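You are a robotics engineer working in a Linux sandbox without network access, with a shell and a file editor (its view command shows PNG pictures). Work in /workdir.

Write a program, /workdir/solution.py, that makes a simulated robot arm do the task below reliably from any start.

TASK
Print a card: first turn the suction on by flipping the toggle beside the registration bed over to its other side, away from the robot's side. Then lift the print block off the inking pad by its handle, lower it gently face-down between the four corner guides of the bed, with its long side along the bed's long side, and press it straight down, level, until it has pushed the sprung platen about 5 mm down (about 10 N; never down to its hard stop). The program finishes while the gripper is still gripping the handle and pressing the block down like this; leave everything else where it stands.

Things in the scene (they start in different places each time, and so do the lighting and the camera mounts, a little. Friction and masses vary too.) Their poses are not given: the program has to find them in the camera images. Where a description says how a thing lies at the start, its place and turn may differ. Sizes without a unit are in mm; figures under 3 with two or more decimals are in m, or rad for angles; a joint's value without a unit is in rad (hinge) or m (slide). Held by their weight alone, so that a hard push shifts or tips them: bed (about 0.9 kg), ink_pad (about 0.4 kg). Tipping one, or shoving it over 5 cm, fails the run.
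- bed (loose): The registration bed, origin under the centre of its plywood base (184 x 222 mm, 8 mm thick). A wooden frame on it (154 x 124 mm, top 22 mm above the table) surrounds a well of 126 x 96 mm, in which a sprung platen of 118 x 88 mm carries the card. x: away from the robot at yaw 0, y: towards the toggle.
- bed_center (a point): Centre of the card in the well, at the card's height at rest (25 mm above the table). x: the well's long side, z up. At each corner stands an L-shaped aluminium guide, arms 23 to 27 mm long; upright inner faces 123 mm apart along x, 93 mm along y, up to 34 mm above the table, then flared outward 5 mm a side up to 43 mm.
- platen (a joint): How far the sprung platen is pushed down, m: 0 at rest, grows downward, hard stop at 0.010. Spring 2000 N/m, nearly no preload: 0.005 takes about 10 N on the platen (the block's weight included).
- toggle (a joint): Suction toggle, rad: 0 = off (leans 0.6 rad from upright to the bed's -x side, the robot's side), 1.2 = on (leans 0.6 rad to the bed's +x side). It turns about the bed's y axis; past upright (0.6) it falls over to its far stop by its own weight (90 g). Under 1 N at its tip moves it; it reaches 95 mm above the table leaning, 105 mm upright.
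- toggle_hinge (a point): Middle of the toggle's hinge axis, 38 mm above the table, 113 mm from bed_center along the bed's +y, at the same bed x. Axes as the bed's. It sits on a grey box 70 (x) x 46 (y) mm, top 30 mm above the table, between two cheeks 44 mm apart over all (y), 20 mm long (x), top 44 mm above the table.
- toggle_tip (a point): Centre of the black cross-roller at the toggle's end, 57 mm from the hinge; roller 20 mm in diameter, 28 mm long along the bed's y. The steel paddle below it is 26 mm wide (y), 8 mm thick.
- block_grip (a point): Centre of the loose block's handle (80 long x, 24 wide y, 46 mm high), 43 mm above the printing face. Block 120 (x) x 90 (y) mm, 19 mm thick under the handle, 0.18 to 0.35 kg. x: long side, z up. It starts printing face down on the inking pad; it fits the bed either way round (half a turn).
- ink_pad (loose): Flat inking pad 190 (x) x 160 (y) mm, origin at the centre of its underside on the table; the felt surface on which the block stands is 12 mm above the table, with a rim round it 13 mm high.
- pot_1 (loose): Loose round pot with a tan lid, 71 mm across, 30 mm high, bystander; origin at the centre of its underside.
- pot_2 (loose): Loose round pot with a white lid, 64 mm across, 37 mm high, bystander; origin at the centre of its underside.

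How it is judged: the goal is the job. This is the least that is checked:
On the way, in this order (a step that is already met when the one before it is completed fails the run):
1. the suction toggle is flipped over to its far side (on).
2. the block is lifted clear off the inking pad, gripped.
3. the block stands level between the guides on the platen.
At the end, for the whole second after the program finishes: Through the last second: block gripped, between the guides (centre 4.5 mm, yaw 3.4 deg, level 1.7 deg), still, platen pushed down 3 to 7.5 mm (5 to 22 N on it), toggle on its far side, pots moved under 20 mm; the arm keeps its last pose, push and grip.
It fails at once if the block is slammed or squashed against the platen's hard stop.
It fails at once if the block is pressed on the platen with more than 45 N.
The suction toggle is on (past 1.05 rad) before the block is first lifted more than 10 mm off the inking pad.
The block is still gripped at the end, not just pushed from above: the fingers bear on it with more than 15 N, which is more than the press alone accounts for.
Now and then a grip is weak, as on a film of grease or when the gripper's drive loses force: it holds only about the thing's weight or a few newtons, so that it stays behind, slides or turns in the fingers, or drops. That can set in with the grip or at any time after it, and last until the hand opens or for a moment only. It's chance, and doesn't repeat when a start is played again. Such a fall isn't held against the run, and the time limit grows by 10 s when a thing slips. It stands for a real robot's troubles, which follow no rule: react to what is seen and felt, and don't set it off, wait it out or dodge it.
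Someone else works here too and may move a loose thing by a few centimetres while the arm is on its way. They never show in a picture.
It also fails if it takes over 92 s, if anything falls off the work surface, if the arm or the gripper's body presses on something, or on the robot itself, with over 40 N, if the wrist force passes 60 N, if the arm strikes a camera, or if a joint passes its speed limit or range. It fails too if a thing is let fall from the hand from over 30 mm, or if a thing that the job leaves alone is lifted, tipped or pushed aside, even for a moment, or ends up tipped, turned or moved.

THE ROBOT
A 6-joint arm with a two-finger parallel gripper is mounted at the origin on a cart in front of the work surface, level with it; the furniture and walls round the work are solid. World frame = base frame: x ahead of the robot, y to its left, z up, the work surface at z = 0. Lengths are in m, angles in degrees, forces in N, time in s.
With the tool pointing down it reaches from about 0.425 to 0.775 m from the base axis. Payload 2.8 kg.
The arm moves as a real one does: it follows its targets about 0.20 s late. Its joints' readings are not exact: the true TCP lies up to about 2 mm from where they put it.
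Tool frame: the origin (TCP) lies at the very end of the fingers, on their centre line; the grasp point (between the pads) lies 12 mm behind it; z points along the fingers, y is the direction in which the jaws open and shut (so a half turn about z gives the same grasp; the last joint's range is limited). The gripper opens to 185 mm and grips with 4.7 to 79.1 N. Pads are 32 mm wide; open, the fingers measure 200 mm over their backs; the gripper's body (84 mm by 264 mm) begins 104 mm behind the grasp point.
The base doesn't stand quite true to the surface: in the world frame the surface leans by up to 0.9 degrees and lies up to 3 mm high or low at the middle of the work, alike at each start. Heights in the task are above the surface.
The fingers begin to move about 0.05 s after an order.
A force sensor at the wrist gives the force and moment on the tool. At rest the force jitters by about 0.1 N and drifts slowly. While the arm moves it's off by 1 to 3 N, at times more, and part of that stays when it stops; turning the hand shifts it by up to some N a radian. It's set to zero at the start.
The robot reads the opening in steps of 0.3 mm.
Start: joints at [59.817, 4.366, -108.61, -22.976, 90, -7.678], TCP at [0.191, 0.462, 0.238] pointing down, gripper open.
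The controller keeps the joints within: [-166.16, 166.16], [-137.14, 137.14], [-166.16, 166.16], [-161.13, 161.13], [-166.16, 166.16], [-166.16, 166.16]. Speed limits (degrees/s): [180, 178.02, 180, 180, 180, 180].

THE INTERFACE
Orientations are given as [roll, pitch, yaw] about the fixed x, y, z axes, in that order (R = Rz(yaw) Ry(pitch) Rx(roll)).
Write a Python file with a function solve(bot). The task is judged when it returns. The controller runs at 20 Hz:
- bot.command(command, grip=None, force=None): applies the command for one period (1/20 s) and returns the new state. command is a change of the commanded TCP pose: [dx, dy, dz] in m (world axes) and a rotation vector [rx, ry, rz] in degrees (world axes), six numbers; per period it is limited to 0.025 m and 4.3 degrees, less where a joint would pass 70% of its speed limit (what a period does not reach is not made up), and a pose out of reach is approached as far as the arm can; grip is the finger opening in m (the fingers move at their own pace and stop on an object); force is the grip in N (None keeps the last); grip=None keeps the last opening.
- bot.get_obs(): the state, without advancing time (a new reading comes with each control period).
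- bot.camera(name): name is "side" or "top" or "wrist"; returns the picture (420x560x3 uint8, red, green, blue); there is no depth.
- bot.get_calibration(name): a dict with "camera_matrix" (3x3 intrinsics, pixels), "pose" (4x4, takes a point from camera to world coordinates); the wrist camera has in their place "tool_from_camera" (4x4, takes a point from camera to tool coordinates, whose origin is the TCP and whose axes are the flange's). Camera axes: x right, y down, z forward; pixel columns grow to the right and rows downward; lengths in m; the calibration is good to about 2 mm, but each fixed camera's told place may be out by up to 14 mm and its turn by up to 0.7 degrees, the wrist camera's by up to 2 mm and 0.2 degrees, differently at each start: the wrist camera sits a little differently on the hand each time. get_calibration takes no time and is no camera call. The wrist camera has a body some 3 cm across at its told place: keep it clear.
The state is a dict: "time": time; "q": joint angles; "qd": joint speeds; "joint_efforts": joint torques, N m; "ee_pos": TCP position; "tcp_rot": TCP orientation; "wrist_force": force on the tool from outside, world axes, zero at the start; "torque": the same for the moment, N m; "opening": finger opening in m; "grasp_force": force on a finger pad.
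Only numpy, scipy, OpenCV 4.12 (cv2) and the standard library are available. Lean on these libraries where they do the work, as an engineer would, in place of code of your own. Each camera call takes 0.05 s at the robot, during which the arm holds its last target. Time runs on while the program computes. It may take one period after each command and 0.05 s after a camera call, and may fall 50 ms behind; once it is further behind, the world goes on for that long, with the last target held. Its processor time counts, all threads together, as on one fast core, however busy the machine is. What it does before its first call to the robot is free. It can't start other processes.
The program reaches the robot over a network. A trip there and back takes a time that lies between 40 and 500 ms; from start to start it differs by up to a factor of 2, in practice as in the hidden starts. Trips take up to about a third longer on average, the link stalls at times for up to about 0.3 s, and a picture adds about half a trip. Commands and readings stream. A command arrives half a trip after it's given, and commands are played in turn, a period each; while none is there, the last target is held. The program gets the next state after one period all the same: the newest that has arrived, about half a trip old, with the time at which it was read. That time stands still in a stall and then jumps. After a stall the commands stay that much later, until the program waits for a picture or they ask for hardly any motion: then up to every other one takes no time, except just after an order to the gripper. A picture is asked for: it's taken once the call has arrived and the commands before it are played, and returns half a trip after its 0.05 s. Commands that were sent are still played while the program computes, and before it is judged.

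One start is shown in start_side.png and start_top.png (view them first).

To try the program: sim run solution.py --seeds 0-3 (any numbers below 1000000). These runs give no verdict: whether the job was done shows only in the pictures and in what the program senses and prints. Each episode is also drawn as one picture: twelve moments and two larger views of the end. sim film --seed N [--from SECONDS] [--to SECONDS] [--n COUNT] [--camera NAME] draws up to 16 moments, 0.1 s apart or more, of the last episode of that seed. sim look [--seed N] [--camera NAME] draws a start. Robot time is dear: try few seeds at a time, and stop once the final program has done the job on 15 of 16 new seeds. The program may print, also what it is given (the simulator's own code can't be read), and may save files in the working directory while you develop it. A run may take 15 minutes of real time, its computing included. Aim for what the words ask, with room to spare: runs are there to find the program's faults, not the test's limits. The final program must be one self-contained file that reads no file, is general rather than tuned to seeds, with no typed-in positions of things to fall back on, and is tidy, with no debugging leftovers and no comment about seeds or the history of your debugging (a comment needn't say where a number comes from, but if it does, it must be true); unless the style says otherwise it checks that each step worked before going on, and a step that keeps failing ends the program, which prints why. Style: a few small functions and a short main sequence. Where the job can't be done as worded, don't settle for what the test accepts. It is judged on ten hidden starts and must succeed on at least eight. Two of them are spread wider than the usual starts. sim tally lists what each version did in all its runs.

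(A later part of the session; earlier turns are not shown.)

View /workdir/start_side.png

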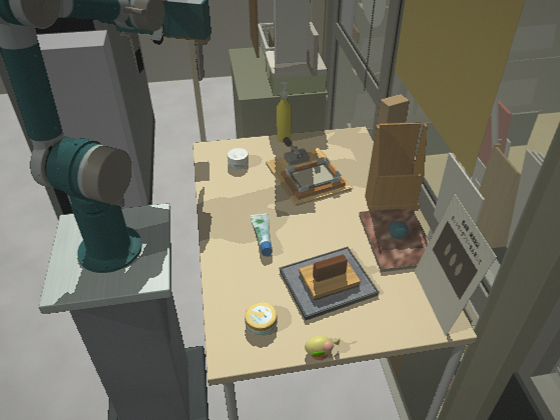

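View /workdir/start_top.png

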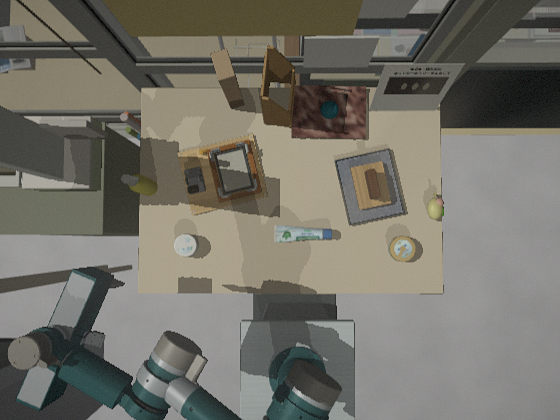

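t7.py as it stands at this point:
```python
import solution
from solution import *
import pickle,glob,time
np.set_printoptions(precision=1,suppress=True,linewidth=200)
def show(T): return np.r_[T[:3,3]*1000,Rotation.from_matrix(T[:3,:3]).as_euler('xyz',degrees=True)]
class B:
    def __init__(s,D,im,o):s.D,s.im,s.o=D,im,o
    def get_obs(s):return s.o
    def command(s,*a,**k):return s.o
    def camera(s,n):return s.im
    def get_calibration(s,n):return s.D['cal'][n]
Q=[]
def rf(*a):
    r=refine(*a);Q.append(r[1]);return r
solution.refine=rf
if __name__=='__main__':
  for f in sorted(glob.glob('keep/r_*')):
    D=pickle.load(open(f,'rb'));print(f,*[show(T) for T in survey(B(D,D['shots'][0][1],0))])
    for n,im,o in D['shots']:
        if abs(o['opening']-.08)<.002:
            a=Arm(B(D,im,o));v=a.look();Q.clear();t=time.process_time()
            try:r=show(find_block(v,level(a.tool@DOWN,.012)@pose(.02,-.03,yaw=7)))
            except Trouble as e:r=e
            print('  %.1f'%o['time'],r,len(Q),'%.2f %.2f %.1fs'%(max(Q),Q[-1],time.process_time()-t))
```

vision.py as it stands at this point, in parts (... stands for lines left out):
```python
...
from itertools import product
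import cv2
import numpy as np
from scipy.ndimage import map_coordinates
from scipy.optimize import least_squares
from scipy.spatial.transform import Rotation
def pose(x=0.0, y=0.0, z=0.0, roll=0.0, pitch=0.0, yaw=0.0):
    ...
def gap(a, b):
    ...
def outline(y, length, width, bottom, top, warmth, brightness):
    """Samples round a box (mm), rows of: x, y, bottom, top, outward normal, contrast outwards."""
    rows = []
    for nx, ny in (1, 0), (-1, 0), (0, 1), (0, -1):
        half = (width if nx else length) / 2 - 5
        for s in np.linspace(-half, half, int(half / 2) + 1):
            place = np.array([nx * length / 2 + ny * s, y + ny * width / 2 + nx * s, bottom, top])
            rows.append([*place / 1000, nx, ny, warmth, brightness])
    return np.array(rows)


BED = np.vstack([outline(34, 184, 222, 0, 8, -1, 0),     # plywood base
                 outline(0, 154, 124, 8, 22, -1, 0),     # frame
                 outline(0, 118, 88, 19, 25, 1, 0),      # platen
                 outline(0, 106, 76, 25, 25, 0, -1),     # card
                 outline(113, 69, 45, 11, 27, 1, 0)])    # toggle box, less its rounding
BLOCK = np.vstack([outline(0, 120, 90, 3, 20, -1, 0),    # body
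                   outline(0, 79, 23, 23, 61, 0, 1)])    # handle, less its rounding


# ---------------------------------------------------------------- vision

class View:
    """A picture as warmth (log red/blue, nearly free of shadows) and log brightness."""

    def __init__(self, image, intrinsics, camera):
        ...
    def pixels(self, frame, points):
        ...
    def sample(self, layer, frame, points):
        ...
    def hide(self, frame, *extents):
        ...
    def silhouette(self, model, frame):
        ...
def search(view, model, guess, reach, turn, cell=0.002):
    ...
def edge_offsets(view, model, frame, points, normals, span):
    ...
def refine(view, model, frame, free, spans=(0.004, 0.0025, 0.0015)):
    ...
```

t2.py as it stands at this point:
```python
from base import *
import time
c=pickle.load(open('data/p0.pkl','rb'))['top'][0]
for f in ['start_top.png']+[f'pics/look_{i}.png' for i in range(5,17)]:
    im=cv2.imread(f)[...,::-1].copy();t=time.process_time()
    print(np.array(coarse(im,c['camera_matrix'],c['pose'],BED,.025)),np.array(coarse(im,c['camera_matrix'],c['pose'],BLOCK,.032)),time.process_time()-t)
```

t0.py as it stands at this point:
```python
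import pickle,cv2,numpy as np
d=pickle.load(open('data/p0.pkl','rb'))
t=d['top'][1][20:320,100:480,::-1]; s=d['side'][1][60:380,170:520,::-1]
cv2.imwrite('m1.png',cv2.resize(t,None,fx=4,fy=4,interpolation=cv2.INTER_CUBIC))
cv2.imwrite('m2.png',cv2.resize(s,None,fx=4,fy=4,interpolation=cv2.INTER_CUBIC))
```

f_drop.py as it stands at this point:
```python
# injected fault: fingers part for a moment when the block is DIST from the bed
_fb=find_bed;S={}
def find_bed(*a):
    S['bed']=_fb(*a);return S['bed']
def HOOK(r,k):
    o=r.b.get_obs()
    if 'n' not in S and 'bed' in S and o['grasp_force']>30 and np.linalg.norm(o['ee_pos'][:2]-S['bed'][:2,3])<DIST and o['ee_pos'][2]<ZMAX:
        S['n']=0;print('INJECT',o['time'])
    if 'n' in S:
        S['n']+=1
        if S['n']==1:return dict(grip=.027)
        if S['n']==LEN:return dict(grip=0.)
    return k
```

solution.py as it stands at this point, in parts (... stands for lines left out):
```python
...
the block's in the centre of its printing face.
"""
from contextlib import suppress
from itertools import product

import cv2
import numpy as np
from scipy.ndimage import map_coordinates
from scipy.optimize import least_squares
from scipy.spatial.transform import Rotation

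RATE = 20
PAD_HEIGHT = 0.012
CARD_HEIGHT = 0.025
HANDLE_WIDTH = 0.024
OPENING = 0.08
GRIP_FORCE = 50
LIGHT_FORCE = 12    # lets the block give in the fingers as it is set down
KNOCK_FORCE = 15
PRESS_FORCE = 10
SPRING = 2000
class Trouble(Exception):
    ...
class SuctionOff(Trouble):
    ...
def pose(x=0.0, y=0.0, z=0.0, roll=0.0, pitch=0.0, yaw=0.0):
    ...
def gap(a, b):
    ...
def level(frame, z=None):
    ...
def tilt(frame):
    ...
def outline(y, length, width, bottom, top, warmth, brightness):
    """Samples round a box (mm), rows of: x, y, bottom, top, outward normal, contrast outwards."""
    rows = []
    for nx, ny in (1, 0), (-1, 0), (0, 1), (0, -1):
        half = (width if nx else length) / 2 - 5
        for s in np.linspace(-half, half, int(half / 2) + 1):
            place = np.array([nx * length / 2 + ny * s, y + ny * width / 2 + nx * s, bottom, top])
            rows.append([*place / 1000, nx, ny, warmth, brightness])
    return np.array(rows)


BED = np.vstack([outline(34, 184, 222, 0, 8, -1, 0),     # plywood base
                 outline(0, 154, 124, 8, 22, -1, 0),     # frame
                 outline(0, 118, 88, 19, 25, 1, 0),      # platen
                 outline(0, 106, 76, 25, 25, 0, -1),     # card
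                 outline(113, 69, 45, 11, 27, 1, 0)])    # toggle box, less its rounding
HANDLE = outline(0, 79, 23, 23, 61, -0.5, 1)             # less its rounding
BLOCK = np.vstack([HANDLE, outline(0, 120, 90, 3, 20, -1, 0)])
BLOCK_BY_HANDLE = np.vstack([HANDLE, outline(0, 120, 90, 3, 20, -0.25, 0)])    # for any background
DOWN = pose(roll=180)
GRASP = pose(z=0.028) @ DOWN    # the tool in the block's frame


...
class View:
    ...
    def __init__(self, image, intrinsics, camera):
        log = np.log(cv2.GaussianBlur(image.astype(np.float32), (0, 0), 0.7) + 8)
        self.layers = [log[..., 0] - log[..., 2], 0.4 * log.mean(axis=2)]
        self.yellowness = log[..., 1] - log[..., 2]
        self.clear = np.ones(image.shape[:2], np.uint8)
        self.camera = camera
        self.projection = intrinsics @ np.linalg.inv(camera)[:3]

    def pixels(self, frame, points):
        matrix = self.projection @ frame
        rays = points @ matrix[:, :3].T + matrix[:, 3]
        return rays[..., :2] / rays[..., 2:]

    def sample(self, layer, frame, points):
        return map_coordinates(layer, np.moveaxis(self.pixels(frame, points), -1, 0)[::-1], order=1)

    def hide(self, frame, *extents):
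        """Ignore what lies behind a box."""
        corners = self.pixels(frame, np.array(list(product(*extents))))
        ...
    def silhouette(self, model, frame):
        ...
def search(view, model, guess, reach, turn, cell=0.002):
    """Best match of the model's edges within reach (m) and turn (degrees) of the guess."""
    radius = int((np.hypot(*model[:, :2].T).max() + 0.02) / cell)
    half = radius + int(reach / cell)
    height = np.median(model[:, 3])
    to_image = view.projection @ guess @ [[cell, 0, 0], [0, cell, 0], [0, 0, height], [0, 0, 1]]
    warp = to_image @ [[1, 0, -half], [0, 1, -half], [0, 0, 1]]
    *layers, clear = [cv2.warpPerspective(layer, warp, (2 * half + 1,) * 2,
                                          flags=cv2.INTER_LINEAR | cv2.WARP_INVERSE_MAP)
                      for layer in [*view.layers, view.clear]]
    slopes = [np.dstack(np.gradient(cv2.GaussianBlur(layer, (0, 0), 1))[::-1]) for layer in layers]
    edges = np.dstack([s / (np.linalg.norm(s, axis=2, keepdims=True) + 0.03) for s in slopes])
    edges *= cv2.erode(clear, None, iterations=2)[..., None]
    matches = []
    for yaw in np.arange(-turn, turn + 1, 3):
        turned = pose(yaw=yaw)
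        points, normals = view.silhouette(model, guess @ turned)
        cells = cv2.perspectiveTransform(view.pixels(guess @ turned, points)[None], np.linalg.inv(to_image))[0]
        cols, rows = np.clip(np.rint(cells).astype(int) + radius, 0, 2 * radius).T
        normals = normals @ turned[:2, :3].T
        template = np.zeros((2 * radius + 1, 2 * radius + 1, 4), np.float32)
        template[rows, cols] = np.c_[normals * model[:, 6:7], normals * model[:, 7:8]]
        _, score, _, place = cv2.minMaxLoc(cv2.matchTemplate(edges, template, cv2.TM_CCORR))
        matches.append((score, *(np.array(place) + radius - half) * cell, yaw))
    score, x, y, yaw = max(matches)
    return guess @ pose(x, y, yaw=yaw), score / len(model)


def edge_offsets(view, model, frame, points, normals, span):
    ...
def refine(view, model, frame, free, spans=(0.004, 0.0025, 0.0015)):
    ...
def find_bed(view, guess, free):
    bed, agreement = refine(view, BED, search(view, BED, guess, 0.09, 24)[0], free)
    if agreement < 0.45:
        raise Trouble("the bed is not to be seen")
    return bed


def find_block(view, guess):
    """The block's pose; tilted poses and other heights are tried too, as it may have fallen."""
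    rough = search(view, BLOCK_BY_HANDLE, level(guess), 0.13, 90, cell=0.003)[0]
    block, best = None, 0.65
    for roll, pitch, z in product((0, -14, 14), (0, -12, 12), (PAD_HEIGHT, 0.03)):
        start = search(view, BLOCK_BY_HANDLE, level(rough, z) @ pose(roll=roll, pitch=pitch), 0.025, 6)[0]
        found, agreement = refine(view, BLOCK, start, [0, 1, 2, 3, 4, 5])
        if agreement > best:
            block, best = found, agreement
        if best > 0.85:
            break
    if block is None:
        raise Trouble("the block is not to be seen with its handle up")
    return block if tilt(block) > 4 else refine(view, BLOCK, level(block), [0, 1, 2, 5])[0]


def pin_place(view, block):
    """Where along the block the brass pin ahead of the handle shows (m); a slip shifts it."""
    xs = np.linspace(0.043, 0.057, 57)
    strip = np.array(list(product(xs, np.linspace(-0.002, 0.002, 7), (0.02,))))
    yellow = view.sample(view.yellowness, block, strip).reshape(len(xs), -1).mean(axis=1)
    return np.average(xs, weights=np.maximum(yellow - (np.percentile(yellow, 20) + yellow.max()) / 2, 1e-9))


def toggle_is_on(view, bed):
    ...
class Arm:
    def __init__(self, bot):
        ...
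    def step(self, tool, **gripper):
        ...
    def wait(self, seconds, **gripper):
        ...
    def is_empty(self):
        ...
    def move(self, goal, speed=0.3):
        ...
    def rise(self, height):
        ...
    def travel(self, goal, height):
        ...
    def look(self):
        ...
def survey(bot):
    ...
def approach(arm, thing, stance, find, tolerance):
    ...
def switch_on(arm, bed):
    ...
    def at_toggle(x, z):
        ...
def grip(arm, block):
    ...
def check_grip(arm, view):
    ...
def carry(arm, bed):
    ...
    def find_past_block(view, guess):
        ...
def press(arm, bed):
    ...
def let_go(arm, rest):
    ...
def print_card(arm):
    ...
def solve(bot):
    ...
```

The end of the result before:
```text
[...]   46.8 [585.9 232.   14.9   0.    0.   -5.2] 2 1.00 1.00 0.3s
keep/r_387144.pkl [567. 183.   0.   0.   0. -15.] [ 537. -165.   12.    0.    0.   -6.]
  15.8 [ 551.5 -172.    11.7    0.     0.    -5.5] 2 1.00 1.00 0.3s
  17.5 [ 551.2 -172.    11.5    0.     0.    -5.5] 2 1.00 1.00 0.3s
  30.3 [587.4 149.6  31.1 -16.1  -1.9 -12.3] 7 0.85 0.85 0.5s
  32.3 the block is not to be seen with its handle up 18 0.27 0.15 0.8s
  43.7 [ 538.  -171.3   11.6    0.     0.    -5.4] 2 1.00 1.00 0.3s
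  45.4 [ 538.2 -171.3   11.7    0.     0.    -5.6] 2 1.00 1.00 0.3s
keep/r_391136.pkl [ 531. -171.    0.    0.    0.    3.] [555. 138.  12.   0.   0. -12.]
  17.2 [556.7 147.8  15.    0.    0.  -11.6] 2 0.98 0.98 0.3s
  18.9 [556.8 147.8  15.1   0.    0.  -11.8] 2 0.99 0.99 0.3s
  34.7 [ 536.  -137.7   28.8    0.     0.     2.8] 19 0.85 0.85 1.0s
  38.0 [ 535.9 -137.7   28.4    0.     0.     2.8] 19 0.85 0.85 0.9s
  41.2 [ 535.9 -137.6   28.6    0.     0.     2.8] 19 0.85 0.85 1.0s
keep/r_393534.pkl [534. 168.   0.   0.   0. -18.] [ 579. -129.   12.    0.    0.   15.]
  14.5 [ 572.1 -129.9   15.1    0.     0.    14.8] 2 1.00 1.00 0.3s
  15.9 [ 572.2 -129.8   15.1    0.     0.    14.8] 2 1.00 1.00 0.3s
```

```bash
cd /workdir; python3 - <<'E'
s=open('solution.py').read()
def rep(a,b):
    global s
    assert s.count(a)==1,a
    s=s.replace(a,b)
def between(a,b,new):
    global s
    i=s.index(a);j=s.index(b,i);s=s[:i]+new+s[j:]
rep("int(half / 2) + 1","18")
rep("template[rows, cols] = np.c_[normals * model[:, 6:7], normals * model[:, 7:8]]","np.add.at(template, (rows, cols), np.c_[normals * model[:, 6:7], normals * model[:, 7:8]])")
between('    rough = search(view, BLOCK','        found, agreement','''    leads = [(model, search(view, model, level(guess), 0.13, 90, cell=0.003)[0])
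             for model in (BLOCK_BY_HANDLE, BLOCK)]
    block, best = None, 0.65
    for roll, pitch, z, (model, rough) in product((0, -14, 14), (0, -12, 12), (PAD_HEIGHT, 0.03), leads):
        start = search(view, model, level(rough, z) @ pose(roll=roll, pitch=pitch), 0.025, 6)[0]
''')
open('solution.py','w').write(s)
E
python3 t7.py; cat > t8.py <<'E'
from t7 import *
for f in sorted(glob.glob('keep/r_*')):
    D=pickle.load(open(f,'rb'));c=D['cal']['top'];v=View(D['shots'][0][1],c['camera_matrix'],c['pose'])
    bed,s=search(v,BED,pose(.6),.39,75,cell=.003);print(f,s,search(v,BLOCK,pose(.6,0,.012),.39,90,cell=.003)[1])
    for n,im,o in D['shots'][1:]:
        a=Arm(B(D,im,o));v=a.look()
        if abs(o['opening']-.006)<.002:bed=find_bed(v,bed,[0,1,2,5]);print('  ',show(bed),Q[-1])
        if o['grasp_force']>20 and .08<o['ee_pos'][2]<.1 and np.linalg.norm(o['ee_pos'][:2]-bed[:2,3])<.08:
            v.hide(a.tool@DOWN@pose(z=-.03), (-0.062, 0.062), (-0.047, 0.047), (0, 0.02))
            for d in pose(),pose(.04,-.03,yaw=10),pose(-.04,.04,yaw=-11):
                print('     hover',show(find_bed(v,bed@d,[0,1,5])),Q[-1])
E
python3 t8.py
```

```text
keep/r_360679.pkl [462. 174.   0.   0.   0. -15.] [ 501. -183.   12.    0.    0.   -9.]
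  15.6 [ 517.3 -184.4   14.2    0.     0.    -9.5] 2 1.00 1.00 0.5s
  17.2 [ 517.1 -184.2   13.9    0.     0.    -9.6] 2 1.00 1.00 0.5s
keep/r_376856.pkl [ 549. -183.    0.    0.    0.    3.] [549. 147.  12.   0.   0.   6.]
  15.5 [535.6 143.2  15.    0.    0.    5.3] 2 1.00 1.00 0.5s
  17.3 [535.9 143.2  15.5   0.    0.    5.3] 2 1.00 1.00 0.5s
  33.4 [ 554.8 -198.3   27.4    0.     0.     1.6] 2 0.92 0.92 0.5s
  37.6 [ 556.2 -198.2   24.8    0.     0.  -178.5] 2 0.95 0.95 0.5s
  40.9 [ 556.4 -198.1   25.3    0.     0.  -178.5] 2 0.96 0.94 0.5s
  45.3 the block is not to be seen with its handle up 36 0.47 0.00 1.7s
  48.3 the block is not to be seen with its handle up 36 0.46 0.36 1.8s
  52.4 the block is not to be seen with its handle up 36 0.40 0.38 1.8s
  56.5 the block is not to be seen with its handle up 36 0.31 0.20 1.8s
keep/r_382655.pkl [ 534. -174.    0.    0.    0.   -9.] [549. 237.  12.   0.   0.  12.]
  15.3 [547.2 236.6  14.2   0.    0.   10. ] 2 0.98 0.98 0.5s
keep/r_383353.pkl [ 474. -219.    0.    0.    0.   15.] [576. 246.  12.   0.   0.  -6.]
  16.2 [586.2 230.3  15.9   0.    0.   -5.3] 2 1.00 1.00 0.5s
  17.8 [585.7 230.   14.8   0.    0.   -5.2] 2 1.00 1.00 0.5s
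  27.8 [537.6 -44.5   4.1  -7.1  -0.6   6.9] 2 0.87 0.87 0.5s
  29.8 [537.2 -45.2   5.   -6.7   1.8   6.9] 2 1.00 1.00 0.5s
  40.3 [586.5 230.   14.9   0.    0.   -5.4] 2 1.00 1.00 0.5s
  46.8 [586.  232.   14.6   0.    0.   -5.2] 2 1.00 1.00 0.5s
keep/r_387144.pkl [564. 183.   0.   0.   0. -15.] [ 537. -165.   12.    0.    0.   -6.]
  15.8 [ 551.4 -172.    12.     0.     0.    -5.5] 2 1.00 1.00 0.5s
  17.5 [ 551.2 -172.    11.4    0.     0.    -5.5] 2 1.00 1.00 0.5s
  30.3 [587.4 149.6  31.3 -16.1  -1.1 -12.4] 36 0.76 0.49 1.7s
  32.3 the block is not to be seen with its handle up 36 0.59 0.28 1.8s
  43.7 [ 538.2 -171.3   11.     0.     0.    -5.4] 3 1.00 1.00 0.5s
  45.4 [ 538.4 -171.3   11.5    0.     0.    -5.7] 2 1.00 1.00 0.5s
keep/r_391136.pkl [ 531. -171.    0.    0.    0.    3.] [555. 138.  12.   0.   0. -12.]
  17.2 [556.6 147.8  14.9   0.    0.  -11.7] 2 1.00 1.00 0.5s
  18.9 [556.8 147.8  15.1   0.    0.  -11.7] 3 1.00 1.00 0.5s
  34.7 the block is not to be seen with its handle up 36 0.40 0.22 1.8s
  38.0 the block is not to be seen with its handle up 36 0.35 0.23 1.8s
  41.2 the block is not to be seen with its handle up 36 0.42 0.22 1.8s
keep/r_393534.pkl [534. 168.   0.   0.   0. -18.] [ 579. -129.   12.    0.    0.   15.]
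  14.5 [ 572.1 -129.9   14.8    0.     0.    14.8] 2 1.00 1.00 0.5s
  15.9 [ 572.2 -129.8   14.8    0.     0.    14.8] 2 1.00 1.00 0.5s
keep/r_360679.pkl 0.6565172831217448 0.9194240570068359
   [476.3 172.7   0.6   0.    0.  -16.2] 0.7478753541076487
   [476.7 173.1   1.8   0.    0.  -16.2] 0.793002915451895
     hover [476.5 174.1   1.8   0.    0.  -16. ] 0.7244094488188977
     hover [476.5 174.1   1.8   0.    0.  -16. ] 0.7322834645669292
     hover [476.5 174.1   1.8   0.    0.  -16. ] 0.7165354330708661
keep/r_376856.pkl 0.6560479905870226 0.9316228230794271
   [ 553.9 -199.2    0.     0.     0.     2. ] 0.7652173913043478
   [ 554.3 -199.2   -0.4    0.     0.     1.9] 0.7645348837209303
     hover [ 553.5 -197.8   -0.4    0.     0.     2. ] 0.7480314960629921
     hover [ 553.5 -197.8   -0.4    0.     0.     2. ] 0.7244094488188977
     hover [ 553.5 -197.8   -0.4    0.     0.     2. ] 0.7401574803149606
keep/r_382655.pkl 0.6823482089572482 0.9625971052381728
   [ 528.3 -176.2    0.6    0.     0.    -9.3] 0.7169230769230769
   [ 528.7 -176.3   -0.     0.     0.    -9.4] 0.7151162790697675
     hover [ 528.2 -174.9   -0.     0.     0.    -9.1] 0.6904761904761905
     hover [ 528.2 -174.9   -0.     0.     0.    -9.1] 0.6984126984126984
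     hover [ 528.2 -174.9   -0.     0.     0.    -9.1] 0.6984126984126984
keep/r_383353.pkl 0.6849059210883246 0.923432985941569
   [ 482.4 -238.6    0.2    0.     0.    15.5] 0.7572254335260116
   [ 482.4 -238.5   -0.1    0.     0.    15.5] 0.752906976744186
     hover [ 481.3 -237.4   -0.1    0.     0.    15.6] 0.635593220338983
     hover [ 481.3 -237.5   -0.1    0.     0.    15.6] 0.6864406779661016
     hover [ 481.3 -237.4   -0.1    0.     0.    15.6] 0.6440677966101694
keep/r_387144.pkl 0.6597520616319444 0.9400420718722873
   [577.3 178.1  -1.8   0.    0.  -14.3] 0.7175792507204611
   [577.5 178.6  -0.1   0.    0.  -14.2] 0.7331378299120235
     hover [577.  180.7  -0.1   0.    0.  -14.4] 0.646551724137931
     hover [577.  180.6  -0.1   0.    0.  -14.4] 0.646551724137931
     hover [577.  180.6  -0.1   0.    0.  -14.4] 0.646551724137931
     hover [576.2 180.4  -0.1   0.    0.  -14.5] 0.7222222222222222
     hover [576.2 180.4  -0.1   0.    0.  -14.5] 0.7222222222222222
     hover [576.2 180.4  -0.1   0.    0.  -14.5] 0.7222222222222222
     hover [577.1 180.5  -0.1   0.    0.  -14.5] 0.7578125
     hover [577.1 180.5  -0.1   0.    0.  -14.5] 0.75
     hover [577.  180.5  -0.1   0.    0.  -14.5] 0.75
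keep/r_391136.pkl 0.6759522332085504 0.9459804958767362
   [ 518.3 -139.     1.4    0.     0.     2.8] 0.7406143344709898
   [ 518.8 -139.7    0.8    0.     0.     2.8] 0.7395209580838323
   [ 518.8 -139.7    0.5    0.     0.     2.8] 0.7325581395348837
     hover [ 518.3 -138.4    0.5    0.     0.     2.9] 0.7559055118110236
     hover [ 518.3 -138.3    0.5    0.     0.     2.9] 0.7559055118110236
     hover [ 518.3 -138.3    0.5    0.     0.     2.9] 0.7559055118110236
keep/r_393534.pkl 0.6514438205295139 0.9627713097466363
   [526.7 166.6   0.8   0.    0.  -16.6] 0.754601226993865
   [527.  166.7   0.8   0.    0.  -16.5] 0.7587209302325582
     hover [526.6 167.9   0.8   0.    0.  -16.4] 0.7063492063492064
     hover [526.6 167.9   0.8   0.    0.  -16.4] 0.7142857142857143
     hover [526.6 167.9   0.8   0.    0.  -16.4] 0.7063492063492064
```

```bash
cd /workdir; cat > t9.py <<'E'
from t7 import *
R=[]
for f,t,T in (('391136',34.7,pose(.5185,-.1385,.024,yaw=2.8)),('387144',32.3,pose(.5874,.1496,.031,-16,-2,-12.4))):
    D=pickle.load(open(f'keep/r_{f}.pkl','rb'));n,im,o=min(D['shots'],key=lambda s:abs(s[2]['time']-t))
    a=Arm(B(D,im,o));v=a.look();g=level(a.tool@DOWN,.012)@pose(.02,-.03,yaw=7);im=cv2.resize(im,None,fx=3,fy=3)
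    r=refine(v,BLOCK,T,[0,1,2,3,4,5]);print('true',show(r[0]),r[1])
    for m,c in((BLOCK_BY_HANDLE,(255,0,0)),(BLOCK,(0,0,255)),(HANDLE,(255,255,0))):
        r,s=search(v,m,g,.13,90,cell=.003);print(show(r),s,[(show(x[0]),x[1]) for x in(search(v,m,T,.004,0),search(v,m,T,.025,6))])
        for p in v.pixels(r,v.silhouette(m,r)[0]):cv2.circle(im,(p*3+1).astype(int),2,c,-1)
    for p in v.pixels(T,v.silhouette(BLOCK,T)[0]):cv2.circle(im,(p*3+1).astype(int),2,(0,255,0),-1)
    R.append(im[200:1000,300:1250])
cv2.imwrite('m1.png',np.hstack(R)[...,::-1])
E
python3 t9.py
```

View /workdir/m1.png

```text
true [ 519.9 -138.4   28.5    0.1   -0.7    2.8] 0.8953488372093024
[ 548.8 -162.6   12.     0.     0.   -74.2] 0.3284473949008518 [(array([ 520.5, -138.4,   24. ,    0. ,    0. ,    2.8]), 0.29093345006306964), (array([ 532.5, -137.8,   24. ,    0. ,    0. ,    2.8]), 0.3237193425496419)]
[ 554.7 -161.6   12.     0.     0.   -65.2] 0.4028362168206109 [(array([ 518.5, -138.5,   24. ,    0. ,    0. ,    2.8]), 0.25370777977837455), (array([ 532.5, -137.8,   24. ,    0. ,    0. ,    2.8]), 0.3450246916876899)]
[ 548.8 -162.6   12.     0.     0.    96.8] 0.6802034907870822 [(array([ 520.5, -138.4,   24. ,    0. ,    0. ,    2.8]), 0.6273444493611654), (array([ 530.5, -137.9,   24. ,    0. ,    0. ,    2.8]), 0.6311300065782335)]
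true [587.5 149.5  31.1 -16.3  -2.2 -12.7] 0.6888888888888889
[598.4 188.6  12.    0.    0.   66.7] 0.30730194515652126 [(array([589.4, 149.2,  31.1, -16. ,  -2. , -12.4]), 0.2149927881028917), (array([608.4, 143. ,  32.3, -15.7,  -3.6, -18.2]), 0.29141126738654244)]
[613.1 184.3  12.    0.    0.   72.7] 0.38647076818678117 [(array([587.4, 149.6,  31. , -16. ,  -2. , -12.4]), 0.38378307554456925), (array([608.4, 143. ,  32.3, -15.9,  -2.8, -15.3]), 0.39671092563205296)]
[603.8 182.1  12.    0.    0.   69.7] 0.6158635881212022 [(array([587.4, 149.6,  31. , -16. ,  -2. , -12.4]), 0.31462301148308647), (array([606.5, 143.4,  32.2, -15.7,  -3.6, -18.2]), 0.5239988962809244)]
```

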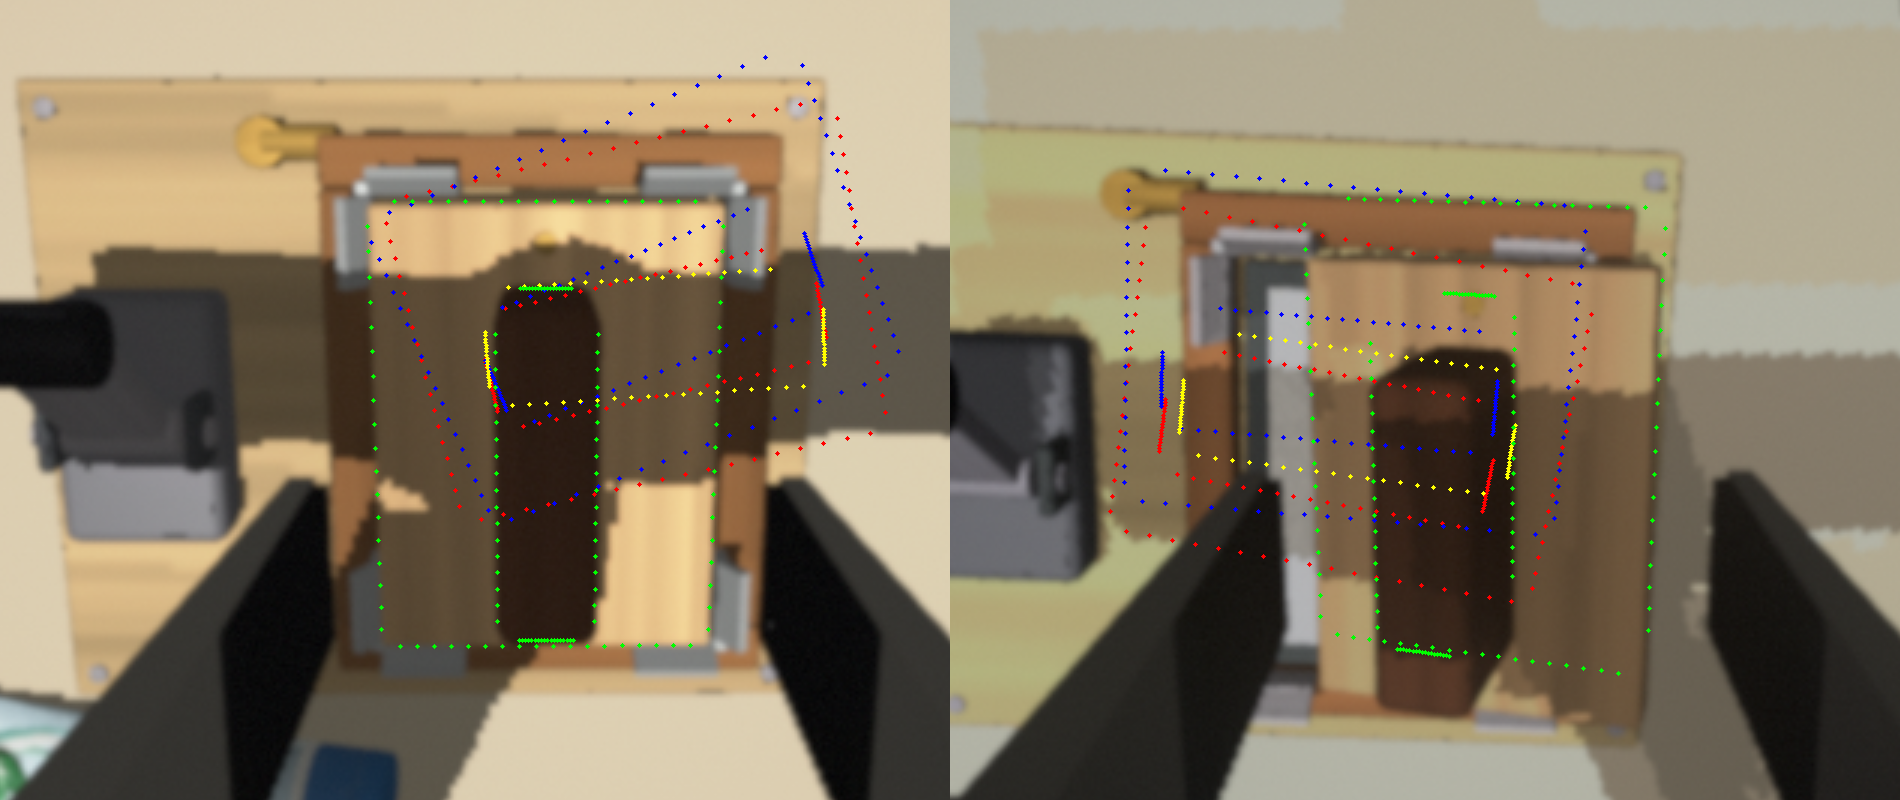

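```bash
cd /workdir; python3 - <<'E'
s=open('solution.py').read()
def rep(a,b):
    global s
    assert s.count(a)==1,a
    s=s.replace(a,b)
def between(a,b,new):
    global s
    i=s.index(a);j=s.index(b,i);s=s[:i]+new+s[j:]
between('HANDLE = outline','DOWN =','''BLOCK = np.vstack([outline(0, 120, 90, 3, 20, -1, 0),    # body
                   outline(0, 79, 23, 23, 61, -0.5, 1)])  # handle, less its rounding
PIN = np.array([0.05, 0, 0.02])    # a brass pin in the block's top, ahead of the handle
''')
between('def find_block','        found, agreement','''def find_pin(view, guess):
    """Ray to the small yellow spot that has the dark, warm handle behind it, and the block's yaw."""
    yellow = cv2.GaussianBlur(view.yellowness, (0, 0), 1)
    spots = (yellow - cv2.dilate(yellow, cv2.circle(np.zeros((15, 15), np.uint8), (7, 7), 7, 1))) * view.clear
    centres = cv2.connectedComponentsWithStats((spots > 0.04).astype(np.uint8))[3][1:]
    yaws = np.arange(0, 360, 3)
    handle = np.linspace([-0.03, 0, 0.043], [0.032, 0, 0.043], 16) - PIN
    handles = np.array([handle @ pose(yaw=yaw)[:3, :3].T for yaw in yaws])
    candidates = []
    for centre in centres:
        ray = np.linalg.solve(view.projection[:, :3], [*centre, 1])
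        place = view.reach(ray, PAD_HEIGHT + PIN[2])
        if np.linalg.norm(place[:2] - guess[:2, 3]) < 0.2:
            likeness = view.sample(view.layers[0] - view.layers[1], pose(*place), handles)
            scores = gaussian_filter1d(np.percentile(likeness, 20, axis=1), 2, mode="wrap")
            candidates.append((scores.max(), ray, yaws[scores.argmax()]))
    if not candidates:
        raise Trouble("the block is not to be seen")
    return max(candidates, key=lambda candidate: candidate[0])[1:]


def find_block(view, guess):
    """The block's pose; tilted poses and other heights are tried too, as it may have fallen."""
    ray, yaw = find_pin(view, guess)
    block, best = None, 0.65
    for roll, pitch, z in product((0, -14, 14), (0, -12, 12), (PAD_HEIGHT, 0.025, 0.04, 0)):
        start = pose(*view.reach(ray, z + PIN[2]), roll, pitch, yaw) @ pose(*-PIN)
        start = search(view, BLOCK, start, 0.006, 9)[0]
''')
rep('''    return block if tilt(block) > 4''','''    if block[0, 0] < 0:
        block = block @ pose(yaw=180)
    return block if tilt(block) > 4''')
rep('''    def sample(self''','''    def reach(self, ray, z):
        """Where a ray from the camera gets to height z."""
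        return self.camera[:3, 3] + ray * (z - self.camera[2, 3]) / ray[2]

    def sample(self''')
rep("import map_coordinates","import gaussian_filter1d, map_coordinates")
rep("xs = np.linspace(0.043, 0.057, 57)","xs = PIN[0] + np.linspace(-0.007, 0.007, 57)")
rep("7), (0.02,))","7), PIN[2:])")
rep("the brass pin ahead of the handle shows","its pin shows")
open('solution.py','w').write(s)
E
python3 t7.py
```

```text
keep/r_360679.pkl [462. 174.   0.   0.   0. -15.] [ 501. -183.   12.    0.    0.   -9.]
  15.6 [ 517.3 -184.4   14.2    0.     0.    -9.5] 2 1.00 1.00 0.0s
  17.2 [ 517.1 -184.3   14.     0.     0.    -9.6] 2 1.00 1.00 0.0s
keep/r_376856.pkl [ 549. -183.    0.    0.    0.    3.] [549. 147.  12.   0.   0.   6.]
  15.5 [535.6 143.2  15.1   0.    0.    5.3] 2 1.00 1.00 0.0s
  17.3 [535.9 143.2  15.6   0.    0.    5.3] 2 1.00 1.00 0.0s
  33.4 [ 554.8 -198.3   27.4    0.     0.     1.6] 2 0.92 0.92 0.1s
  37.6 [ 556.2 -198.2   24.8    0.     0.     1.5] 2 0.95 0.95 0.0s
  40.9 [ 556.4 -198.1   25.4    0.     0.     1.5] 2 0.96 0.94 0.0s
Traceback (most recent call last):
  File "/workdir/t7.py", line 24, in <module>
    print('  %.1f'%o['time'],r,len(Q),'%.2f %.2f %.1fs'%(max(Q),Q[-1],time.process_time()-t))
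                                                         ~~~^^^
ValueError: max() iterable argument is empty
```

```bash
cd /workdir; sed -i 's/Q.clear();/Q[:]=[0];/' t7.py; python3 t7.py | tail -n +9; cat > t10.py <<'E'
from t7 import *
for f in sorted(glob.glob('data/p1*')):
    D=pickle.load(open(f,'rb'));D['cal']={'wrist':D['w']}
    for n,im,o in D['shots']:
        a=Arm(B(D,im,o));Q[:]=[0]
        try:r=show(find_block(a.look(),level(a.tool@DOWN,.012)))
        except Trouble as e:r=e
        print(n,r,max(Q))
c=D['top'][0]
for f in ['start_top.png']+[f'pics/look_{i}.png' for i in range(5,17)]:
    v=View(cv2.imread(f)[...,::-1].copy(),c['camera_matrix'],c['pose'])
    a=search(v,BED,pose(.6),.39,75,cell=.003);b=search(v,BLOCK,pose(.6,0,.012),.39,90,cell=.003);print(show(a[0]),round(a[1],2),show(b[0]),round(b[1],2))
E
python3 t10.py
```

```text
  40.9 [ 556.4 -198.1   25.4    0.     0.     1.5] 3 0.96 0.94 0.0s
  45.3 the block is not to be seen 1 0.00 0.00 0.0s
  48.3 the block is not to be seen 1 0.00 0.00 0.0s
  52.4 the block is not to be seen 1 0.00 0.00 0.0s
  56.5 the block is not to be seen 1 0.00 0.00 0.0s
keep/r_382655.pkl [ 534. -174.    0.    0.    0.   -9.] [549. 237.  12.   0.   0.  12.]
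  15.3 [547.2 236.6  14.3   0.    0.    9.9] 3 0.98 0.98 0.0s
keep/r_383353.pkl [ 474. -219.    0.    0.    0.   15.] [576. 246.  12.   0.   0.  -6.]
  16.2 [586.2 230.3  15.9   0.    0.   -5.3] 3 1.00 1.00 0.0s
  17.8 [585.7 230.   14.8   0.    0.   -5.2] 3 1.00 1.00 0.0s
  27.8 [537.6 -44.5   4.   -7.1  -0.6   6.9] 5 0.87 0.87 0.2s
  29.8 [537.2 -45.2   5.   -6.6   1.8   6.9] 2 1.00 1.00 0.0s
  40.3 the block is not to be seen with its handle up 37 0.00 0.00 0.7s
  46.8 the block is not to be seen with its handle up 37 0.00 0.00 0.7s
keep/r_387144.pkl [564. 183.   0.   0.   0. -15.] [ 537. -165.   12.    0.    0.   -6.]
  15.8 [ 551.4 -172.    12.     0.     0.    -5.5] 3 1.00 1.00 0.0s
  17.5 [ 551.2 -172.    11.5    0.     0.    -5.5] 3 1.00 1.00 0.0s
  30.3 [575.1 152.3  31.  -16.1  -2.3 -12.2] 14 0.89 0.89 0.5s
  32.3 the block is not to be seen with its handle up 37 0.00 0.00 0.7s
  43.7 [ 538.2 -171.3   11.     0.     0.    -5.4] 3 1.00 1.00 0.0s
  45.4 [ 538.4 -171.3   11.5    0.     0.    -5.7] 3 1.00 1.00 0.0s
keep/r_391136.pkl [ 531. -171.    0.    0.    0.    3.] [555. 138.  12.   0.   0. -12.]
  17.2 [556.6 147.8  14.9   0.    0.  -11.7] 3 1.00 1.00 0.0s
  18.9 [556.8 147.8  15.1   0.    0.  -11.7] 3 1.00 1.00 0.0s
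  34.7 [ 519.7 -138.5   29.3    0.     0.     2.9] 3 0.90 0.90 0.1s
  38.0 [ 519.6 -138.4   28.3    0.     0.     2.7] 3 0.90 0.90 0.1s
  41.2 [ 519.6 -138.5   28.5    0.     0.     2.8] 3 0.90 0.90 0.1s
keep/r_393534.pkl [534. 168.   0.   0.   0. -18.] [ 579. -129.   12.    0.    0.   15.]
  14.5 [ 572.1 -129.9   14.8    0.     0.    14.8] 3 1.00 1.00 0.0s
  15.9 the block is not to be seen with its handle up 37 0.00 0.00 0.7s
bed the block is not to be seen 0
bed the block is not to be seen with its handle up 0
bed the block is not to be seen with its handle up 0
blk [580.1 164.4  13.8   0.    0.   -4.7] 1.0
blk the block is not to be seen with its handle up 0.39344262295081966
blk [579.6 164.   15.1   0.    0.   -4.6] 1.0
bed the block is not to be seen 0
bed the block is not to be seen with its handle up 0.4891304347826087
bed the block is not to be seen with its handle up 0.475177304964539
blk [ 572.5 -130.    16.8    0.     0.    14.8] 0.9903846153846154
blk [ 571.9 -129.8   14.5    0.     0.    14.9] 1.0
blk [ 571.9 -129.9   14.3    0.     0.    14.9] 0.9864864864864865
bed the block is not to be seen with its handle up 0
bed the block is not to be seen with its handle up 0.30158730158730157
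bed the block is not to be seen with its handle up 0.4027777777777778
blk [ 551.7 -172.1   11.4    0.     0.    -5.5] 1.0
blk [ 551.4 -171.8   11.6    0.     0.    -5.5] 1.0
blk [ 551.3 -171.7   11.7    0.     0.    -5.4] 1.0
[585. 147.   0.   0.   0.  12.] 0.57 [ 531. -222.   12.    0.    0.    9.] 0.6
[534. 144.   0.   0.   0. -21.] 0.65 [ 567. -150.   12.    0.    0.   12.] 0.95
[ 507. -231.    0.    0.    0.   15.] 0.69 [618. 231.  12.   0.   0.  -6.] 0.94
[ 555. -189.    0.    0.    0.    3.] 0.65 [555. 135.  12.   0.   0.   6.] 0.94
[ 546. -168.    0.    0.    0.    3.] 0.66 [576. 132.  12.   0.   0. -12.] 0.95
[564. 183.   0.   0.   0. -15.] 0.66 [ 537. -165.   12.    0.    0.   -6.] 0.94
[ 516. -243.    0.    0.    0.   -9.] 0.65 [528. 174.  12.   0.   0. -15.] 0.9
[ 558. -243.    0.    0.    0.    0.] 0.63 [606. 156.  12.   0.   0.  -6.] 0.74
[ 549. -156.    0.    0.    0.  -12.] 0.67 [576. 252.  12.   0.   0.   9.] 0.97
[534. 177.   0.   0.   0.   9.] 0.67 [ 564. -177.   12.    0.    0.  -12.] 0.94
[ 567. -237.    0.    0.    0.    6.] 0.66 [555. 150.  12.   0.   0.   0.] 0.94
[573. 135.   0.   0.   0. -12.] 0.58 [ 549. -192.   12.    0.    0.    9.] 0.87
[474. 162.   0.   0.   0. -18.] 0.67 [ 498. -192.   12.    0.    0.  -12.] 0.92
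```

```bash
cd /workdir; python3 - <<'E'
s=open('solution.py').read()
def rep(a,b):
    global s
    assert s.count(a)==1,a
    s=s.replace(a,b)
rep('''    spots = (yellow - cv2.dilate(yellow, cv2.circle(np.zeros((15, 15), np.uint8), (7, 7), 7, 1))) * view.clear
''','''    ring = cv2.circle(np.zeros((15, 15), np.uint8), (7, 7), 7, 1)
    spots = (yellow - cv2.dilate(yellow, ring)) * view.grey * view.clear    # dark pixels' colour is noisy
''')
rep("spots > 0.04","spots > 3.5")
rep("        self.clear = np.ones","        self.grey = image.mean(axis=2)\n        self.clear = np.ones")
rep("view.sample(view.layers[0] - view.layers[1], pose","view.sample(np.exp(view.layers[0] - view.layers[1]), pose")
open('solution.py','w').write(s)
E
python3 t7.py; python3 t10.py | grep blk; cat > t11.py <<'E'
from t7 import *
for f in sorted(glob.glob('keep/r_*')):
    D=pickle.load(open(f,'rb'));R=[]
    for n,im,o in D['shots']:
        if abs(o['opening']-.08)<.002:
            v=Arm(B(D,im,o)).look();y=cv2.GaussianBlur(v.yellowness,(0,0),1)
            s=(y-cv2.dilate(y,cv2.circle(np.zeros((15,15),np.uint8),(7,7),7,1)))*v.grey*v.clear
            _,m,_,l=cv2.minMaxLoc(s);cv2.circle(s,l,8,0,-1);R.append('%.0f/%.1f'%(m,s.max()))
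    print(R)
E
python3 t11.py
```

```text
keep/r_360679.pkl [462. 174.   0.   0.   0. -15.] [ 501. -183.   12.    0.    0.   -9.]
  15.6 [ 517.3 -184.4   14.2    0.     0.    -9.5] 3 1.00 1.00 0.0s
  17.2 [ 517.1 -184.3   14.     0.     0.    -9.6] 3 1.00 1.00 0.0s
keep/r_376856.pkl [ 549. -183.    0.    0.    0.    3.] [549. 147.  12.   0.   0.   6.]
  15.5 [535.6 143.2  15.1   0.    0.    5.3] 3 1.00 1.00 0.0s
  17.3 [535.9 143.2  15.6   0.    0.    5.3] 3 1.00 1.00 0.0s
  33.4 [ 554.8 -198.3   27.4    0.     0.     1.6] 3 0.92 0.92 0.1s
  37.6 [ 556.2 -198.2   24.8    0.     0.     1.5] 3 0.96 0.96 0.0s
  40.9 [ 556.4 -198.1   25.4    0.     0.     1.5] 3 0.96 0.94 0.1s
  45.3 the block is not to be seen 1 0.00 0.00 0.0s
  48.3 the block is not to be seen 1 0.00 0.00 0.0s
  52.4 the block is not to be seen 1 0.00 0.00 0.0s
  56.5 the block is not to be seen 1 0.00 0.00 0.0s
keep/r_382655.pkl [ 534. -174.    0.    0.    0.   -9.] [549. 237.  12.   0.   0.  12.]
  15.3 [547.2 236.6  14.2   0.    0.    9.9] 3 0.98 0.98 0.0s
keep/r_383353.pkl [ 474. -219.    0.    0.    0.   15.] [576. 246.  12.   0.   0.  -6.]
  16.2 [586.2 230.3  15.8   0.    0.   -5.3] 3 1.00 1.00 0.0s
  17.8 [585.7 230.   14.8   0.    0.   -5.3] 3 1.00 1.00 0.0s
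  27.8 [537.6 -44.5   4.   -7.1  -0.6   6.9] 5 0.87 0.87 0.1s
  29.8 [537.2 -45.2   5.1  -6.6   1.8   6.9] 2 1.00 1.00 0.0s
  40.3 [586.5 230.   14.8   0.    0.   -5.4] 3 1.00 1.00 0.0s
  46.8 [586.  232.   14.6   0.    0.   -5.2] 3 1.00 1.00 0.0s
keep/r_387144.pkl [564. 183.   0.   0.   0. -15.] [ 537. -165.   12.    0.    0.   -6.]
  15.8 [ 551.4 -172.    12.1    0.     0.    -5.5] 3 1.00 1.00 0.0s
  17.5 [ 551.2 -172.    11.4    0.     0.    -5.5] 3 1.00 1.00 0.0s
  30.3 [575.  152.3  31.  -16.1  -2.3 -12.2] 14 0.89 0.89 0.5s
  32.3 [574.8 152.2  31.5 -16.4  -3.5 -12.9] 37 0.83 0.54 1.3s
  43.7 [ 538.2 -171.3   11.     0.     0.    -5.4] 3 1.00 1.00 0.0s
  45.4 [ 538.4 -171.3   11.6    0.     0.    -5.7] 3 1.00 1.00 0.0s
keep/r_391136.pkl [ 531. -171.    0.    0.    0.    3.] [555. 138.  12.   0.   0. -12.]
  17.2 [556.6 147.8  14.9   0.    0.  -11.7] 3 1.00 1.00 0.0s
  18.9 [556.8 147.8  15.1   0.    0.  -11.7] 3 1.00 1.00 0.0s
  34.7 [ 519.7 -138.5   29.2    0.     0.     2.9] 3 0.90 0.90 0.1s
  38.0 [ 519.6 -138.4   28.3    0.     0.     2.7] 3 0.90 0.90 0.1s
  41.2 [ 519.6 -138.5   28.3    0.     0.     2.8] 3 0.90 0.90 0.0s
keep/r_393534.pkl [534. 168.   0.   0.   0. -18.] [ 579. -129.   12.    0.    0.   15.]
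  14.5 [ 572.1 -129.9   14.8    0.     0.    14.8] 3 1.00 1.00 0.1s
  15.9 [ 572.2 -129.8   14.8    0.     0.    14.8] 3 1.00 1.00 0.0s
blk [580.1 164.4  13.7   0.    0.   -4.7] 1.0
blk [579.5 164.1  15.3   0.    0.   -4.7] 1.0
blk [579.6 164.   15.1   0.    0.   -4.6] 1.0
blk [ 572.5 -130.    16.8    0.     0.    14.8] 0.9903846153846154
blk [ 571.9 -129.8   14.5    0.     0.    14.9] 1.0
blk [ 571.9 -129.9   14.3    0.     0.    14.9] 0.9864864864864865
blk [ 551.7 -172.1   11.4    0.     0.    -5.5] 1.0
blk [ 551.4 -171.8   11.6    0.     0.    -5.5] 1.0
blk [ 551.3 -171.7   11.7    0.     0.    -5.4] 1.0
['32/3.3', '33/2.9']
['36/5.1', '37/1.7', '35/4.7', '33/26.6', '33/26.5', '24/1.3', '1/0.9', '10/5.4', '2/0.9']
['39/0.9']
['20/12.1', '20/4.4', '22/19.0', '16/1.3', '21/4.8', '21/4.8']
['35/3.9', '35/1.9', '31/2.4', '30/3.9', '35/1.3', '35/2.3']
['31/2.2', '19/1.6', '37/2.0', '37/2.1', '37/2.5']
['40/3.8', '41/6.4']
```

```bash
cd /workdir; cat > t12.py <<'E'
from t7 import *
c=pickle.load(open('data/p0.pkl','rb'))['top'][0]
for f in ['start_top.png']+[f'pics/look_{i}.png' for i in range(5,17)]:
    r=[]
    for m,z in (BED,0),(BLOCK,.012):
        v=View(cv2.imread(f)[...,::-1].copy(),c['camera_matrix'],c['pose'])
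        a=search(v,m,pose(.6,0,z),.39,90,cell=.003);v.hide(a[0],(-.09,.09),(-.08,.12),(0,.05));r+=[a[1],search(v,m,pose(.6,0,z),.39,90,cell=.003)[1]]
    print(np.array(r)*100)
E
python3 t12.py; (cat solution.py rec.py; sed 's/dict(grip=.027)/dict(force=4.7)/' f_drop.py; echo "DIST=.02;ZMAX=.06;LEN=-1") > dev_f.py; sim run dev_f.py --seeds 2-3 | sed -n '/^seed/p;/peaks/p;/INJECT/,/data/p' | cut -c1-260
```

```text
[59.3 20.1 60.7 42.8]
[64.9 21.1 96.1 45.2]
[66.7 22.9 92.2 45.6]
[67.  20.4 93.8 45.6]
[66.4 21.6 94.6 47.7]
[65.8 21.7 95.  49.2]
[66.5 24.5 90.9 50.8]
[65.1 21.2 73.9 40.8]
[67.8 19.8 96.1 49. ]
[68.  23.9 94.  53.4]
[67.1 22.4 95.  51.4]
[58.6 23.2 88.8 43. ]
[65.1 20.8 91.6 43.7]
seed 2: ran (50.95 s, 2.39 s of it while the program computed)
  peaks (forces smoothed over 0.04 s; joint_speed as a share of its limit): {'wrist_N': 8.04, 'joint_speed': 0.38}; upsets: ['bed was moved 19 mm at 4.8 s']
    INJECT 28.5083
    t 29.4 [ 554.2 -196.9   57.9] F [-1.3 -0.9 -2.5] M(Ncm) [-2.  -0.8 -1.4] op 24.0 g 5 qd 0.1
    Setback: the grip has given way.
    t 32.9 [ 554.1 -196.9  134.9] F [-1.3 -0.8  0.1] M(Ncm) [-1.3 -2.  -2.4] op 79.9 g 0 qd 0.1
         find_block [ 554.  -198.    27.4   -0.    -0.1    1.8] q 0.90 d 15.6 1.8
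         find_block [ 554.  -198.    27.4    0.     0.     1.8] q 0.91 d 0.0 0.0
    t 34.4 [ 554.2 -197.6  135.2] F [-1.4 -0.8  0.1] M(Ncm) [-2.1 -2.2 -1.7] op 79.9 g 0 qd 0.4
         find_block [ 553.7 -198.5   28.1   -0.1    0.7    1.9] q 0.91 d 16.4 2.0
         find_block [ 553.9 -198.4   27.6    0.     0.     1.9] q 0.90 d 0.6 0.0
    t 37.4 [ 554.  -198.8   55.6] F [-0.2 -0.7  1. ] M(Ncm) [  0.1 -33.7   0.3] op 23.7 g 50 qd 0.2
         grip [ 554.1 -199.7   24.7    0.     0.     2.5] q 0.69 d 3.2 0.7
         pin 50.21
         pin 50.21
    t 39.0 [ 553.6 -198.7   94.5] F [-1.2 -0.7 -2.9] M(Ncm) [-1.4 -1.7 -1.2] op 23.7 g 50 qd 0.1
         pin 50.22
    t 40.8 [ 553.4 -196.9   90.9] F [-1.2 -0.7 -2.8] M(Ncm) [-1.4 -1.4 -2.2] op 23.7 g 50 qd 0.2
         pin 50.20
         find_bed [ 550.4 -197.2   -0.3    0.     0.     1.9] q 0.73 d 1.7 0.1
    t 42.4 [ 550.5 -195.5   90.5] F [-1.3 -0.8 -2.7] M(Ncm) [-1.5 -2.  -2.5] op 23.7 g 50 qd 0.4
         pin 50.22
         find_bed [ 550.4 -197.2   -0.3    0.     0.     1.8] q 0.70 d 2.0 0.0
    t 46.0 [ 550.  -197.1   58.6] F [-1.3 -0.6 -2.8] M(Ncm) [-0.9 -0.4 -1.5] op 23.7 g 50 qd 0.5
         pin 50.21
    t 47.6 [ 550.1 -197.2   54.7] F [-3.2 -0.6  2.8] M(Ncm) [16.4 46.4 -2.8] op 23.7 g 50 qd 0.1
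         pin 50.21
    t 49.2 [ 550.1 -197.2   52.6] F [-5.1  0.4  7.2] M(Ncm) [42.4 97.6 -4.1] op 23.7 g 50 qd 0.2
         pin 50.20
    Pressing the block with 9.7 N.
    data/r_376856.pkl
seed 3: ran (52.43 s, 2.62 s of it while the program computed)
  peaks (forces smoothed over 0.04 s; joint_speed as a share of its limit): {'wrist_N': 6.41, 'joint_speed': 0.39}; upsets: ['bed was moved 25 mm at 3.8 s']
    INJECT 29.8167
    t 30.8 [ 519.  -138.2   58.3] F [ 0.4 -1.1 -3.3] M(Ncm) [-3.8 -0.4 -0.4] op 24.0 g 5 qd 0.2
    Setback: the grip has given way.
    t 34.3 [ 519.  -138.2  135. ] F [ 0.4 -1.  -0.3] M(Ncm) [-3.4 -0.3 -1.2] op 79.9 g 0 qd 0.2
         find_block [ 519.9 -138.4   28.1    0.1   -1.2    2.7] q 0.90 d 16.5 1.2
         find_block [ 519.5 -138.4   28.7    0.     0.     2.8] q 0.93 d 0.7 0.1
    t 35.7 [ 519.7 -138.4  135.7] F [ 0.3 -0.9 -0.2] M(Ncm) [-2.9 -0.8 -1.3] op 79.9 g 0 qd 0.1
         find_block [ 519.9 -138.4   28.4   -0.1   -0.8    2.8] q 0.90 d 16.8 0.8
         find_block [ 519.6 -138.4   28.8    0.     0.     2.8] q 0.90 d 0.5 0.0
    t 38.8 [ 519.6 -138.4   56.3] F [ 2.  -1.4  0.9] M(Ncm) [ -7.2 -52.1   2.5] op 23.7 g 50 qd 0.1
         grip [ 518.9 -138.4   26.     0.     0.     2.6] q 0.93 d 2.9 0.2
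         pin 50.06
         pin 50.06
    t 40.5 [ 519.3 -138.4   94.7] F [ 0.3 -1.2 -3.3] M(Ncm) [-3.7 -1.6  0.6] op 23.7 g 50 qd 0.2
         pin 50.13
    t 42.2 [ 519.3 -138.2   91.1] F [ 0.2 -1.1 -3.2] M(Ncm) [-2.4 -1.  -1.1] op 23.7 g 50 qd 0.1
         pin 49.87
         find_bed [ 514.5 -136.4    0.6    0.     0.     2.8] q 0.77 d 0.2 0.1
    t 43.8 [ 515.2 -136.6   90.9] F [ 0.2 -1.1 -3.1] M(Ncm) [-2.1 -2.3 -1. ] op 23.7 g 50 qd 0.1
         pin 49.86
         find_bed [ 514.5 -136.6    0.6    0.     0.     2.9] q 0.76 d 1.8 0.1
    t 47.4 [ 515.2 -136.7   59. ] F [ 0.4 -1.1 -3.3] M(Ncm) [-2.9 -2.6 -0.5] op 23.7 g 50 qd 0.1
         pin 49.86
    t 49.1 [ 515.5 -136.6   55.2] F [-0.2 -1.5  3.3] M(Ncm) [-2.8 12.6 -0.9] op 23.7 g 50 qd 0.2
         pin 49.88
    t 50.6 [ 515.4 -136.6   53.6] F [ 0.2 -1.7  6.5] M(Ncm) [-4.   7.2 -2.6] op 23.7 g 50 qd 0.2
         pin 49.85
    Pressing the block with 9.7 N.
    data/r_391136.pkl
seed 2 drawn, picture: /workdir/pics/film_17_2.png
seed 3 drawn, picture: /workdir/pics/film_17_3.png
```

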